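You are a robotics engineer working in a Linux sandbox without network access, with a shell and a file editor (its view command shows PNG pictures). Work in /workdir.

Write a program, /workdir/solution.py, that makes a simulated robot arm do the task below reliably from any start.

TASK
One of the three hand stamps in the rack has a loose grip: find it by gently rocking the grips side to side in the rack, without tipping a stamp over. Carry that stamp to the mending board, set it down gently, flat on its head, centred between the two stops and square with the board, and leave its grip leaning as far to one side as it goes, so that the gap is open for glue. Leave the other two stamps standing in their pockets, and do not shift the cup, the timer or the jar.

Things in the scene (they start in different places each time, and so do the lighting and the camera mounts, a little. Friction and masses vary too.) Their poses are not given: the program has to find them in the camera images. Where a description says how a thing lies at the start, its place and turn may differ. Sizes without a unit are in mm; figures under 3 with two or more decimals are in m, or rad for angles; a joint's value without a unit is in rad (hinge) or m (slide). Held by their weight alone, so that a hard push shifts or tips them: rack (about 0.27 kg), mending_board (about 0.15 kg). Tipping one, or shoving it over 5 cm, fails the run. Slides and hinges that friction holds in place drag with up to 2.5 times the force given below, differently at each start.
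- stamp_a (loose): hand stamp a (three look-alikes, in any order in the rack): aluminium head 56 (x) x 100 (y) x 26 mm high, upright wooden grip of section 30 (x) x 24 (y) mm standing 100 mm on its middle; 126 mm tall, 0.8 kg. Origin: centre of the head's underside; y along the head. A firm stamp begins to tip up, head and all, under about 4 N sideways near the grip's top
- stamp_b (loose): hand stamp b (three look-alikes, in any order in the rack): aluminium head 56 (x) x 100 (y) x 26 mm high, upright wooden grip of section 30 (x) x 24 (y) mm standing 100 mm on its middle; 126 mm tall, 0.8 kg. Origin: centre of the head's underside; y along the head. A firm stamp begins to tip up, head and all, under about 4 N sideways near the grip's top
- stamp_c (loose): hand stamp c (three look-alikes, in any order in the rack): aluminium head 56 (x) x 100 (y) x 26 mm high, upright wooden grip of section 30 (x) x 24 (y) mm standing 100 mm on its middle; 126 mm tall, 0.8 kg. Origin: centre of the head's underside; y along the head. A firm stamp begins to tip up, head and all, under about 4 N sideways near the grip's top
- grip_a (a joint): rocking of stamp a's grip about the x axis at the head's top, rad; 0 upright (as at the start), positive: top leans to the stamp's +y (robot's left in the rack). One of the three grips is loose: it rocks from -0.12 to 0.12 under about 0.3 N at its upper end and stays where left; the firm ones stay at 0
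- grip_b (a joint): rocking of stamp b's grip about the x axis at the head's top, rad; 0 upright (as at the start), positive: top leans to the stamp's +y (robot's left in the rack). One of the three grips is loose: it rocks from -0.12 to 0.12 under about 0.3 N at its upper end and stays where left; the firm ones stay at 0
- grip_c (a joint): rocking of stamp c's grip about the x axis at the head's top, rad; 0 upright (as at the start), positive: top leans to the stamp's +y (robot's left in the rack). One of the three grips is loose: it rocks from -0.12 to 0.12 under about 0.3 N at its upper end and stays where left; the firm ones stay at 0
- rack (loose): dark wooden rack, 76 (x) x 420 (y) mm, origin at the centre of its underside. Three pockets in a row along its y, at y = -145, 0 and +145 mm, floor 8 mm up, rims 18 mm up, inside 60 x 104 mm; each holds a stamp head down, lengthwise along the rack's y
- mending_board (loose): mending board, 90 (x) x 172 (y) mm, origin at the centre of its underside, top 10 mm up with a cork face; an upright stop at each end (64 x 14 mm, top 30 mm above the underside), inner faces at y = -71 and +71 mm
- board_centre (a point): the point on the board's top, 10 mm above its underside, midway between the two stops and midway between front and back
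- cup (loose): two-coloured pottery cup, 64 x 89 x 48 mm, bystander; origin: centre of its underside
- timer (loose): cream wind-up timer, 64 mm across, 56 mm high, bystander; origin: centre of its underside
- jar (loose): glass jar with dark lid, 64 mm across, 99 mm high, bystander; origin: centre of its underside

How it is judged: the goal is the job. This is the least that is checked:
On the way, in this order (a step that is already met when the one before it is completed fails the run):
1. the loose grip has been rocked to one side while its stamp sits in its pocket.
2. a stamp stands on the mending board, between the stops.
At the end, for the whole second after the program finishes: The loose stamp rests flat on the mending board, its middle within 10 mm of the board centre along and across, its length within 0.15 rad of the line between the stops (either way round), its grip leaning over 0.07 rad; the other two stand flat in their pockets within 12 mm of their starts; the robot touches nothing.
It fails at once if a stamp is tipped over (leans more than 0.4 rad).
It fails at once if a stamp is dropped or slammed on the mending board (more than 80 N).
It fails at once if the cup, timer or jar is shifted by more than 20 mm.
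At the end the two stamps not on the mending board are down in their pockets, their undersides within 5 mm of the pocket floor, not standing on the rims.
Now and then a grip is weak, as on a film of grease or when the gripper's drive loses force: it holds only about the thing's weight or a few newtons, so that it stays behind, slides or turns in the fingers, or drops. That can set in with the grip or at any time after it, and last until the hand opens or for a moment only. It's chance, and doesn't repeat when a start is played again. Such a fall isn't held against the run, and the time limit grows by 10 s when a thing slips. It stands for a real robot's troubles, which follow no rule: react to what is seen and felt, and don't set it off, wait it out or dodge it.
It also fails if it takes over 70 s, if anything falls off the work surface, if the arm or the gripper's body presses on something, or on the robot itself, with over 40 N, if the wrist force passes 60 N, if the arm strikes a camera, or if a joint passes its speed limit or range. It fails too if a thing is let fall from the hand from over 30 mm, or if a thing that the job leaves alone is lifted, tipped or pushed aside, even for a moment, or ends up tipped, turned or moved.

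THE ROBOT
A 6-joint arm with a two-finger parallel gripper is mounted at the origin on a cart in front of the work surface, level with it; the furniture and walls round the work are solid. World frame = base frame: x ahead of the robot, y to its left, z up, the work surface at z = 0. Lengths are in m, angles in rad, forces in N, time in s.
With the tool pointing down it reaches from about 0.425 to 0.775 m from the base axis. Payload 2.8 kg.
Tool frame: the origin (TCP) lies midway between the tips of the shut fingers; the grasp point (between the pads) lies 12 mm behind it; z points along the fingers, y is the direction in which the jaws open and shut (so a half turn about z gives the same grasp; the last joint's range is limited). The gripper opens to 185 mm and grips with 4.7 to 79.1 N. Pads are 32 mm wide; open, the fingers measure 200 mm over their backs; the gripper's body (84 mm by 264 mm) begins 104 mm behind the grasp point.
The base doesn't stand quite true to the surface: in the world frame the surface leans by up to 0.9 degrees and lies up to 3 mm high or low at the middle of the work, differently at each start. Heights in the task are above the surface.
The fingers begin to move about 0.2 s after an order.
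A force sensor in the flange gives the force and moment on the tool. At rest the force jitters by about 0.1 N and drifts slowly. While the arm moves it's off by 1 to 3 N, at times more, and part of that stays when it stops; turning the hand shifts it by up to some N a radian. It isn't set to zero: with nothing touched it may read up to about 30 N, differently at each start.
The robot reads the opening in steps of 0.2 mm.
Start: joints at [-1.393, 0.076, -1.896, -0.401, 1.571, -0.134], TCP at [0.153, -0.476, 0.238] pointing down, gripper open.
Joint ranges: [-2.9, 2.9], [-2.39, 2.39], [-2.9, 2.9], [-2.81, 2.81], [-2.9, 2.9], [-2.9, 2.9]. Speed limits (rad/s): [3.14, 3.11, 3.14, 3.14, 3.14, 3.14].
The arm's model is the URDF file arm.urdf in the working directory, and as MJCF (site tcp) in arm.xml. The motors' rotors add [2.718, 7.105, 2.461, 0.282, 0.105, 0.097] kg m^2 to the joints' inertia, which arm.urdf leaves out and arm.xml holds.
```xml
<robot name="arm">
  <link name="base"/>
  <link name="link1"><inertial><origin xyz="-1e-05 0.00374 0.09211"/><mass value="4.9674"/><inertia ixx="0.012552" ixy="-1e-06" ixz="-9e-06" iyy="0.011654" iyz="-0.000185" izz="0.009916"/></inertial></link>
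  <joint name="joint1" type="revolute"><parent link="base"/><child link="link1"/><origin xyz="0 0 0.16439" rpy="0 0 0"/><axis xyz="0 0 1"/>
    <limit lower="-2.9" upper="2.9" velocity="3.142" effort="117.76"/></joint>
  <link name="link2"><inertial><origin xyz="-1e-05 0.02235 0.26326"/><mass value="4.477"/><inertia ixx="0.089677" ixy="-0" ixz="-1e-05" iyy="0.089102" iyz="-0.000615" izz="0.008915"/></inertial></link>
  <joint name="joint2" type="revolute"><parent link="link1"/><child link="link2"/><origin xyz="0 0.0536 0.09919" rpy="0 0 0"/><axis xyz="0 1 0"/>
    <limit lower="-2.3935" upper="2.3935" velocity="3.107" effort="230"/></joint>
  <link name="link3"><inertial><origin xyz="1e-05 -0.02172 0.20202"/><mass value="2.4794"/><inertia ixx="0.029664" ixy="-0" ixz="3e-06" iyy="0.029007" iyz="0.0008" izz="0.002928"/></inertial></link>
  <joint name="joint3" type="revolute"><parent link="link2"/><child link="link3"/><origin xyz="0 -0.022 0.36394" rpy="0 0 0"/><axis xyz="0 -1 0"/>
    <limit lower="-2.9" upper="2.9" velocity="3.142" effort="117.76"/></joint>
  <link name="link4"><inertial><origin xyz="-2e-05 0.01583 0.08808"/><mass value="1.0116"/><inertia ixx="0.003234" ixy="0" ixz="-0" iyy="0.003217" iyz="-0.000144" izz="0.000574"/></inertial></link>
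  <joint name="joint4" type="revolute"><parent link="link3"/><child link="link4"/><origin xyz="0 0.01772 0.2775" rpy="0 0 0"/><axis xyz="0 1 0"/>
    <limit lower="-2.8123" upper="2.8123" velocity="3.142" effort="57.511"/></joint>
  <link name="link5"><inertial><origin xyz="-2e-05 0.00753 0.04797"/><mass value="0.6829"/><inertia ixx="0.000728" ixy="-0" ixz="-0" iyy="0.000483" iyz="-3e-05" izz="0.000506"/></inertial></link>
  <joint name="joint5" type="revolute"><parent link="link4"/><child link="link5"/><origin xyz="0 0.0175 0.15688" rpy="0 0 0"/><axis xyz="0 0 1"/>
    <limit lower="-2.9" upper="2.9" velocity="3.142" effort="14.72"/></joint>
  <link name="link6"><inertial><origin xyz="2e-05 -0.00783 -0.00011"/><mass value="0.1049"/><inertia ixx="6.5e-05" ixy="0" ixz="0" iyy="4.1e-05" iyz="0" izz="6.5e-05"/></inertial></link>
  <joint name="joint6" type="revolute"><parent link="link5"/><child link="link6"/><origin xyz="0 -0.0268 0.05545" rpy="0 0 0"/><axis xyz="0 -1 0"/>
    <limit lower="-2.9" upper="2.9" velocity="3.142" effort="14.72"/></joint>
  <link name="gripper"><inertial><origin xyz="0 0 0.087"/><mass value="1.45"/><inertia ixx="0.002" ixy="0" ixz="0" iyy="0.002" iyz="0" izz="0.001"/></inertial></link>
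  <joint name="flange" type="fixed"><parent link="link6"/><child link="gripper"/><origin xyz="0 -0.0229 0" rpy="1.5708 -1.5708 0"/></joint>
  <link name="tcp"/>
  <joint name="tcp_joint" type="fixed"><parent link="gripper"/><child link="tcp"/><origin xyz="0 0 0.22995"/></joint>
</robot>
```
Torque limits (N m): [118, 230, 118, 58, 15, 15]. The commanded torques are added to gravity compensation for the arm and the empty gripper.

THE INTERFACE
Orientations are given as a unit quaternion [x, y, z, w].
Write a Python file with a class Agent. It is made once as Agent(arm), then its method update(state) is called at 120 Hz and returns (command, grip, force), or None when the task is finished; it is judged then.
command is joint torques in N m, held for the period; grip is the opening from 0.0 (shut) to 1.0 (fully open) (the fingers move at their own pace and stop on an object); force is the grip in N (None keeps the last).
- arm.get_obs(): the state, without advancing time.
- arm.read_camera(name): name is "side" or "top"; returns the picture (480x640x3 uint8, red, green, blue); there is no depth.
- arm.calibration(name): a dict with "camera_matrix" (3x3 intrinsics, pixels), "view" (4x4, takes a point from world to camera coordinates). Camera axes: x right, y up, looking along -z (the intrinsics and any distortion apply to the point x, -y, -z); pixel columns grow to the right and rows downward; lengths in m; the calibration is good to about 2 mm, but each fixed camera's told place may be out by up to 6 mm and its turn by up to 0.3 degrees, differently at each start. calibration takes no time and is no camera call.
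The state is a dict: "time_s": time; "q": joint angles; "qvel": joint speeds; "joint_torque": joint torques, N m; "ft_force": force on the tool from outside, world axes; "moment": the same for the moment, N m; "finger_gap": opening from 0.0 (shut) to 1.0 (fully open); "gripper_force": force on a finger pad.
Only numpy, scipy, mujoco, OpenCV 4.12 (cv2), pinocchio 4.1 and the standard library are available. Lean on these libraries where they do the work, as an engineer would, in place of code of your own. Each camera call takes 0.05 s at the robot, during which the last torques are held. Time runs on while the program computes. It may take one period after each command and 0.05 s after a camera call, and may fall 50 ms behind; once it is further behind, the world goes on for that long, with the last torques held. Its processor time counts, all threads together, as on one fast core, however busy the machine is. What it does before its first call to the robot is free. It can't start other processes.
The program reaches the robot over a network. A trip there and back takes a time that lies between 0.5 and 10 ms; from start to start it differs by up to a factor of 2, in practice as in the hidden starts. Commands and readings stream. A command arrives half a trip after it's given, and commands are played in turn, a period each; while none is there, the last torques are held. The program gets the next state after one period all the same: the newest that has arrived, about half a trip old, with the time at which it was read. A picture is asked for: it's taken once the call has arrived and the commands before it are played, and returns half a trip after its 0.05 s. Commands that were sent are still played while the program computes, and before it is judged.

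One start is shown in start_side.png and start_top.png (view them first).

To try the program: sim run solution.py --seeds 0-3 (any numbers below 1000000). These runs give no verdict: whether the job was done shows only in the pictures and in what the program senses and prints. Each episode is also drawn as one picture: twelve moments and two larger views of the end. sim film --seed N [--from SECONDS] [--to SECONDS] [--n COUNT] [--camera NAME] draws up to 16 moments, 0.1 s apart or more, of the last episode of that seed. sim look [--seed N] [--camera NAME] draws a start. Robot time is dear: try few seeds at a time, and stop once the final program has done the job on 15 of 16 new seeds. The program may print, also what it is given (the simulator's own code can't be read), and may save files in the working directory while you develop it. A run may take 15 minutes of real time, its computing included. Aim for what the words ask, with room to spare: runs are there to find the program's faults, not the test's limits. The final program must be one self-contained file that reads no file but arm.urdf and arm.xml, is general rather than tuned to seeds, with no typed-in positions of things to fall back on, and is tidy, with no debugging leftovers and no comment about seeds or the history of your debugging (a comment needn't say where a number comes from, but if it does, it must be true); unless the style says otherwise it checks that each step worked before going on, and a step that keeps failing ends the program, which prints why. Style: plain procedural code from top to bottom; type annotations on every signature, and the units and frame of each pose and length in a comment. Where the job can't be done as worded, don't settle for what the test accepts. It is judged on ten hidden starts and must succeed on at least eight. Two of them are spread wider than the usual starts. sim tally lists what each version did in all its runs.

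```bash
cd /workdir; ls -la; cat arm.xml; sim --help; nproc
```

View /workdir/start_side.png

View /workdir/start_top.png

```text
total 920
drwxr-xr-x  3 agent agent   4096 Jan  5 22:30 .
drwxr-xr-x 23 root  root    4096 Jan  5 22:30 ..
-rw-r--r--  1 agent agent   3038 Jan  1  1970 arm.urdf
-rw-r--r--  1 agent agent   2077 Jan  1  1970 arm.xml
drwxr-xr-x  2 agent agent   4096 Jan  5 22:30 pics
-rw-r--r--  1 agent agent 436015 Jan  1  1970 start_side.png
-rw-r--r--  1 agent agent 482075 Jan  1  1970 start_top.png
<mujoco model="arm">
  <compiler angle="radian" eulerseq="XYZ"/>
  <worldbody>
    <body name="link1" pos="0 0 0.16439" euler="0 0 0">
      <joint name="joint1" axis="0 0 1" range="-2.9 2.9" armature="2.72"/>
      <inertial pos="-1e-05 0.00374 0.09211" mass="4.9674" fullinertia="0.012552 0.011654 0.009916 -1e-06 -9e-06 -0.000185"/>
      <body name="link2" pos="0 0.0536 0.09919" euler="0 0 0">
        <joint name="joint2" axis="0 1 0" range="-2.3935 2.3935" armature="7.1"/>
        <inertial pos="-1e-05 0.02235 0.26326" mass="4.477" fullinertia="0.089677 0.089102 0.008915 -0 -1e-05 -0.000615"/>
        <body name="link3" pos="0 -0.022 0.36394" euler="0 0 0">
          <joint name="joint3" axis="0 -1 0" range="-2.9 2.9" armature="2.46"/>
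          <inertial pos="1e-05 -0.02172 0.20202" mass="2.4794" fullinertia="0.029664 0.029007 0.002928 -0 3e-06 0.0008"/>
          <body name="link4" pos="0 0.01772 0.2775" euler="0 0 0">
            <joint name="joint4" axis="0 1 0" range="-2.8123 2.8123" armature="0.282"/>
            <inertial pos="-2e-05 0.01583 0.08808" mass="1.0116" fullinertia="0.003234 0.003217 0.000574 0 -0 -0.000144"/>
            <body name="link5" pos="0 0.0175 0.15688" euler="0 0 0">
              <joint name="joint5" axis="0 0 1" range="-2.9 2.9" armature="0.105"/>
              <inertial pos="-2e-05 0.00753 0.04797" mass="0.6829" fullinertia="0.000728 0.000483 0.000506 -0 -0 -3e-05"/>
              <body name="link6" pos="0 -0.0268 0.05545" euler="0 0 0">
                <joint name="joint6" axis="0 -1 0" range="-2.9 2.9" armature="0.0966"/>
                <inertial pos="2e-05 -0.00783 -0.00011" mass="0.1049" fullinertia="6.5e-05 4.1e-05 6.5e-05 0 0 0"/>
                <body name="gripper" pos="0 -0.0229 0" euler="1.5708 -1.5708 0">
                  <inertial pos="0 0 0.087" mass="1.45" diaginertia="0.002 0.002 0.001"/>
                  <site name="tcp" pos="0 0 0.22995"/>
                </body>
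              </body>
            </body>
          </body>
        </body>
      </body>
    </body>
  </worldbody>
</mujoco>usage: sim [-h] {run,look,film,tally} ...

positional arguments:
  {run,look,film,tally}

options:
  -h, --help            show this help message and exit
4
```

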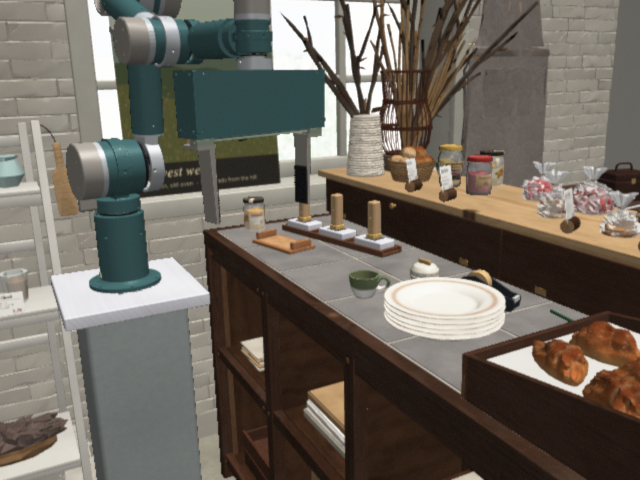

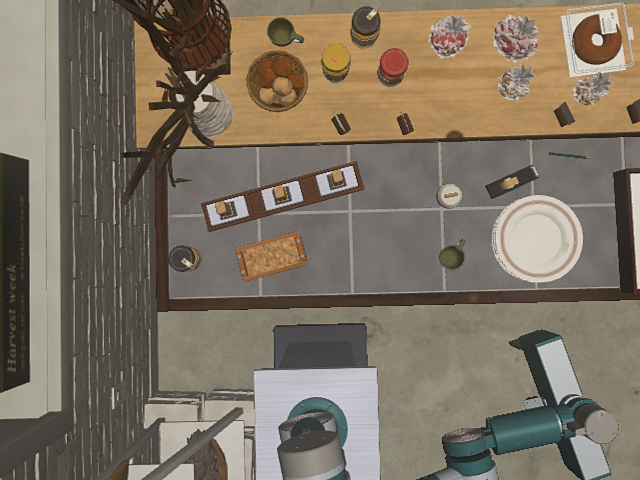

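```bash
cd /workdir; for c in run look film tally; do sim $c --help; done; for s in 1 2 3 4 5 6 7 8; do sim look --seed $s --camera top; done; sim look --seed 1; ls pics; sim tally
```

```text
usage: sim run [-h] [--seeds SEEDS] [--film] program

positional arguments:
  program

options:
  -h, --help     show this help message and exit
  --seeds SEEDS
  --film
usage: sim look [-h] [--seed SEED] [--camera CAMERA]

options:
  -h, --help       show this help message and exit
  --seed SEED
  --camera CAMERA
usage: sim film [-h] [--seed SEED] [--from START] [--to STOP] [--n N]
                [--camera CAMERA]

options:
  -h, --help       show this help message and exit
  --seed SEED
  --from START
  --to STOP
  --n N
  --camera CAMERA
usage: sim tally [-h] [program]

positional arguments:
  program

options:
  -h, --help  show this help message and exit
picture: /workdir/pics/look_1.png
picture: /workdir/pics/look_2.png
picture: /workdir/pics/look_3.png
picture: /workdir/pics/look_4.png
picture: /workdir/pics/look_5.png
picture: /workdir/pics/look_6.png
picture: /workdir/pics/look_7.png
picture: /workdir/pics/look_8.png
picture: /workdir/pics/look_9.png
look_1.png
look_2.png
look_3.png
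look_4.png
look_5.png
look_6.png
look_7.png
look_8.png
look_9.png
no runs yet
```

```bash
cd /workdir; python3 -c "
import cv2,numpy as np
ims=[cv2.imread(f'pics/look_{i}.png') for i in range(1,10)]
print([i.shape for i in ims])
cv2.imwrite('m.png',np.vstack([np.hstack(ims[i:i+2]) for i in (0,2,4,6)]))
"
```

View /workdir/m.png

View /workdir/pics/look_9.png

```text
[(480, 640, 3), (480, 640, 3), (480, 640, 3), (480, 640, 3), (480, 640, 3), (480, 640, 3), (480, 640, 3), (480, 640, 3), (480, 640, 3)]
```

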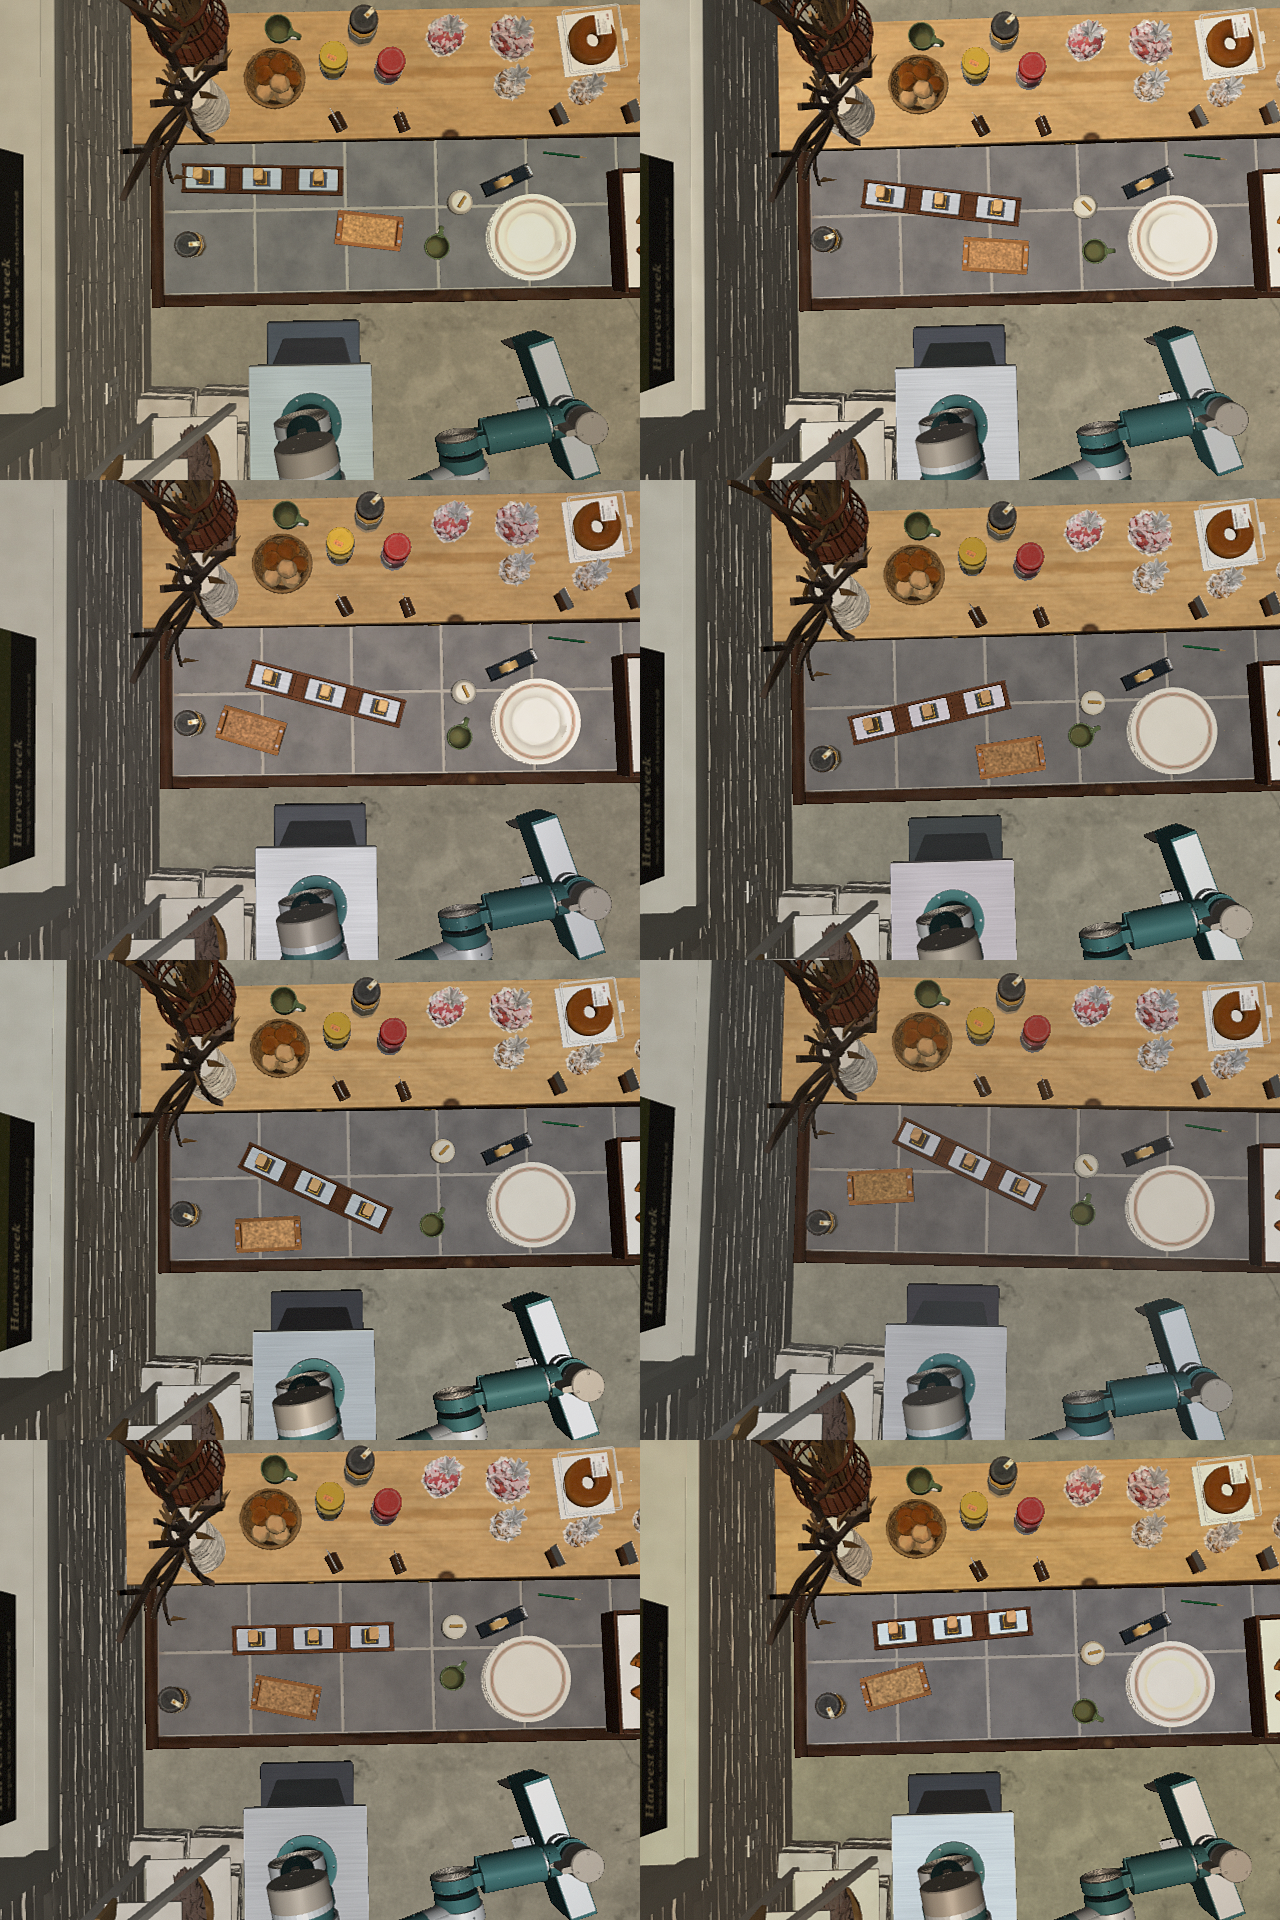

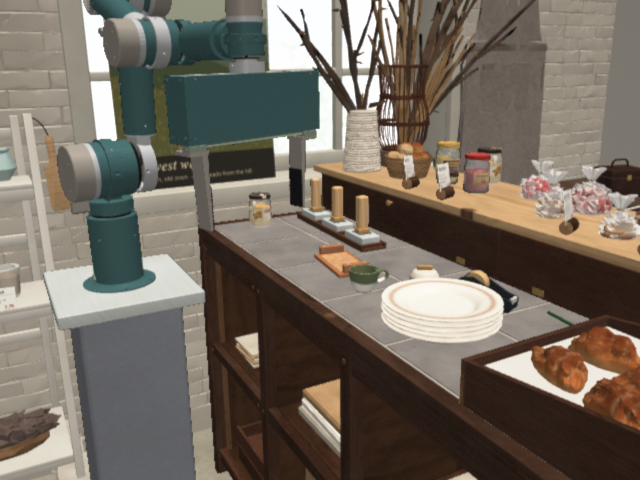

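```bash
cd /workdir; mkdir -p data; cat > cap.py <<'E'
import numpy as np, pickle, os
class Agent:
    def __init__(s,arm): s.arm=arm
    def update(s,st):
        a=s.arm
        d={n:(a.read_camera(n),a.calibration(n)) for n in('top','side')}
        d['st']=st
        k=len([f for f in os.listdir('data') if f.startswith('cap')])
        name='data/cap_%08d.pkl'%(int(abs(np.array(d['top'][1]['view'])[0,3])*1e9)%10**8)
        pickle.dump(d,open(name,'wb'))
        print(name)
        if k==0: print(st,d['top'][1],d['side'][1])
        return None
E
sim run cap.py --seeds 0-5; ls data pics
```

```text
seed 0: ran (1.4 s)
  peaks (forces smoothed over 0.04 s; joint_speed as a share of its limit): {'wrist_N': 0.05, 'joint_speed': 0.0}
  printed:
    data/cap_21830238.pkl
seed 1: ran (1.4 s)
  peaks (forces smoothed over 0.04 s; joint_speed as a share of its limit): {'wrist_N': 0.05, 'joint_speed': 0.0}
  printed:
    data/cap_27531383.pkl
    {'time_s': 0.0, 'q': array([-1.39300581,  0.07675433, -1.89644413, -0.40051642,  1.57080004,
           -0.13398862]), 'qvel': array([-2.03604759e-04,  2.12512255e-04, -9.37296502e-04, -4.97791964e-05,
            1.17516519e-03,  9.07707304e-04]), 'joint_torque': array([ 2.57394947e-01, -2.05173066e+01,  1.80705879e+01, -5.38827706e+00,
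            2.43974998e-02,  3.76687107e-03]), 'ft_force': array([ 1.37486323, -9.00685714, -4.05421079]), 'moment': array([0.03438578, 0.00311907, 0.02479392]), 'gripper_force': 0.0, 'finger_gap': 0.9998266334380757} {'camera_matrix': array([[610.57537512,   0.        , 324.25788755],
           [  0.        , 610.57537512, 225.6508002 ],
           [  0.        ,   0.        ,   1.        ]]), 'view': array([[-0.01925013, -0.99979976,  0.00546473, -0.02753138],
           [ 0.99958697, -0.01912881,  0.02144719, -0.50690862],
           [-0.02133836,  0.00587533,  0.99975505, -1.58266336],
           [ 0.        ,  0.        ,  0.        ,  1.        ]])} {'camera_matrix': array([[620.72852095,   0.        , 329.37256673],
           [  0.        , 620.72852095, 236.91052718],
           [  0.        ,   0.        ,   1.        ]]), 'view': array([[ 0.87708721, -0.47987647, -0.02089509, -0.48513369],
           [ 0.15258845,  0.23711549,  0.95942327, -0.10224678],
           [-0.4554501 , -0.84468622,  0.28119457, -1.42129043],
           [ 0.        ,  0.        ,  0.        ,  1.        ]])}
seed 2: ran (1.4 s)
  peaks (forces smoothed over 0.04 s; joint_speed as a share of its limit): {'wrist_N': 0.05, 'joint_speed': 0.0}
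  printed:
    data/cap_16876683.pkl
seed 3: ran (1.4 s)
  peaks (forces smoothed over 0.04 s; joint_speed as a share of its limit): {'wrist_N': 0.05, 'joint_speed': 0.0}
  printed:
    data/cap_28228097.pkl
seed 4: ran (1.4 s)
  peaks (forces smoothed over 0.04 s; joint_speed as a share of its limit): {'wrist_N': 0.05, 'joint_speed': 0.0}
  printed:
    data/cap_22172816.pkl
seed 5: ran (1.4 s)
  peaks (forces smoothed over 0.04 s; joint_speed as a share of its limit): {'wrist_N': 0.05, 'joint_speed': 0.0}
  printed:
    data/cap_25110198.pkl
6 run
data:
cap_16876683.pkl
cap_21830238.pkl
cap_22172816.pkl
cap_25110198.pkl
cap_27531383.pkl
cap_28228097.pkl

pics:
look_1.png
look_2.png
look_3.png
look_4.png
look_5.png
look_6.png
look_7.png
look_8.png
look_9.png
```

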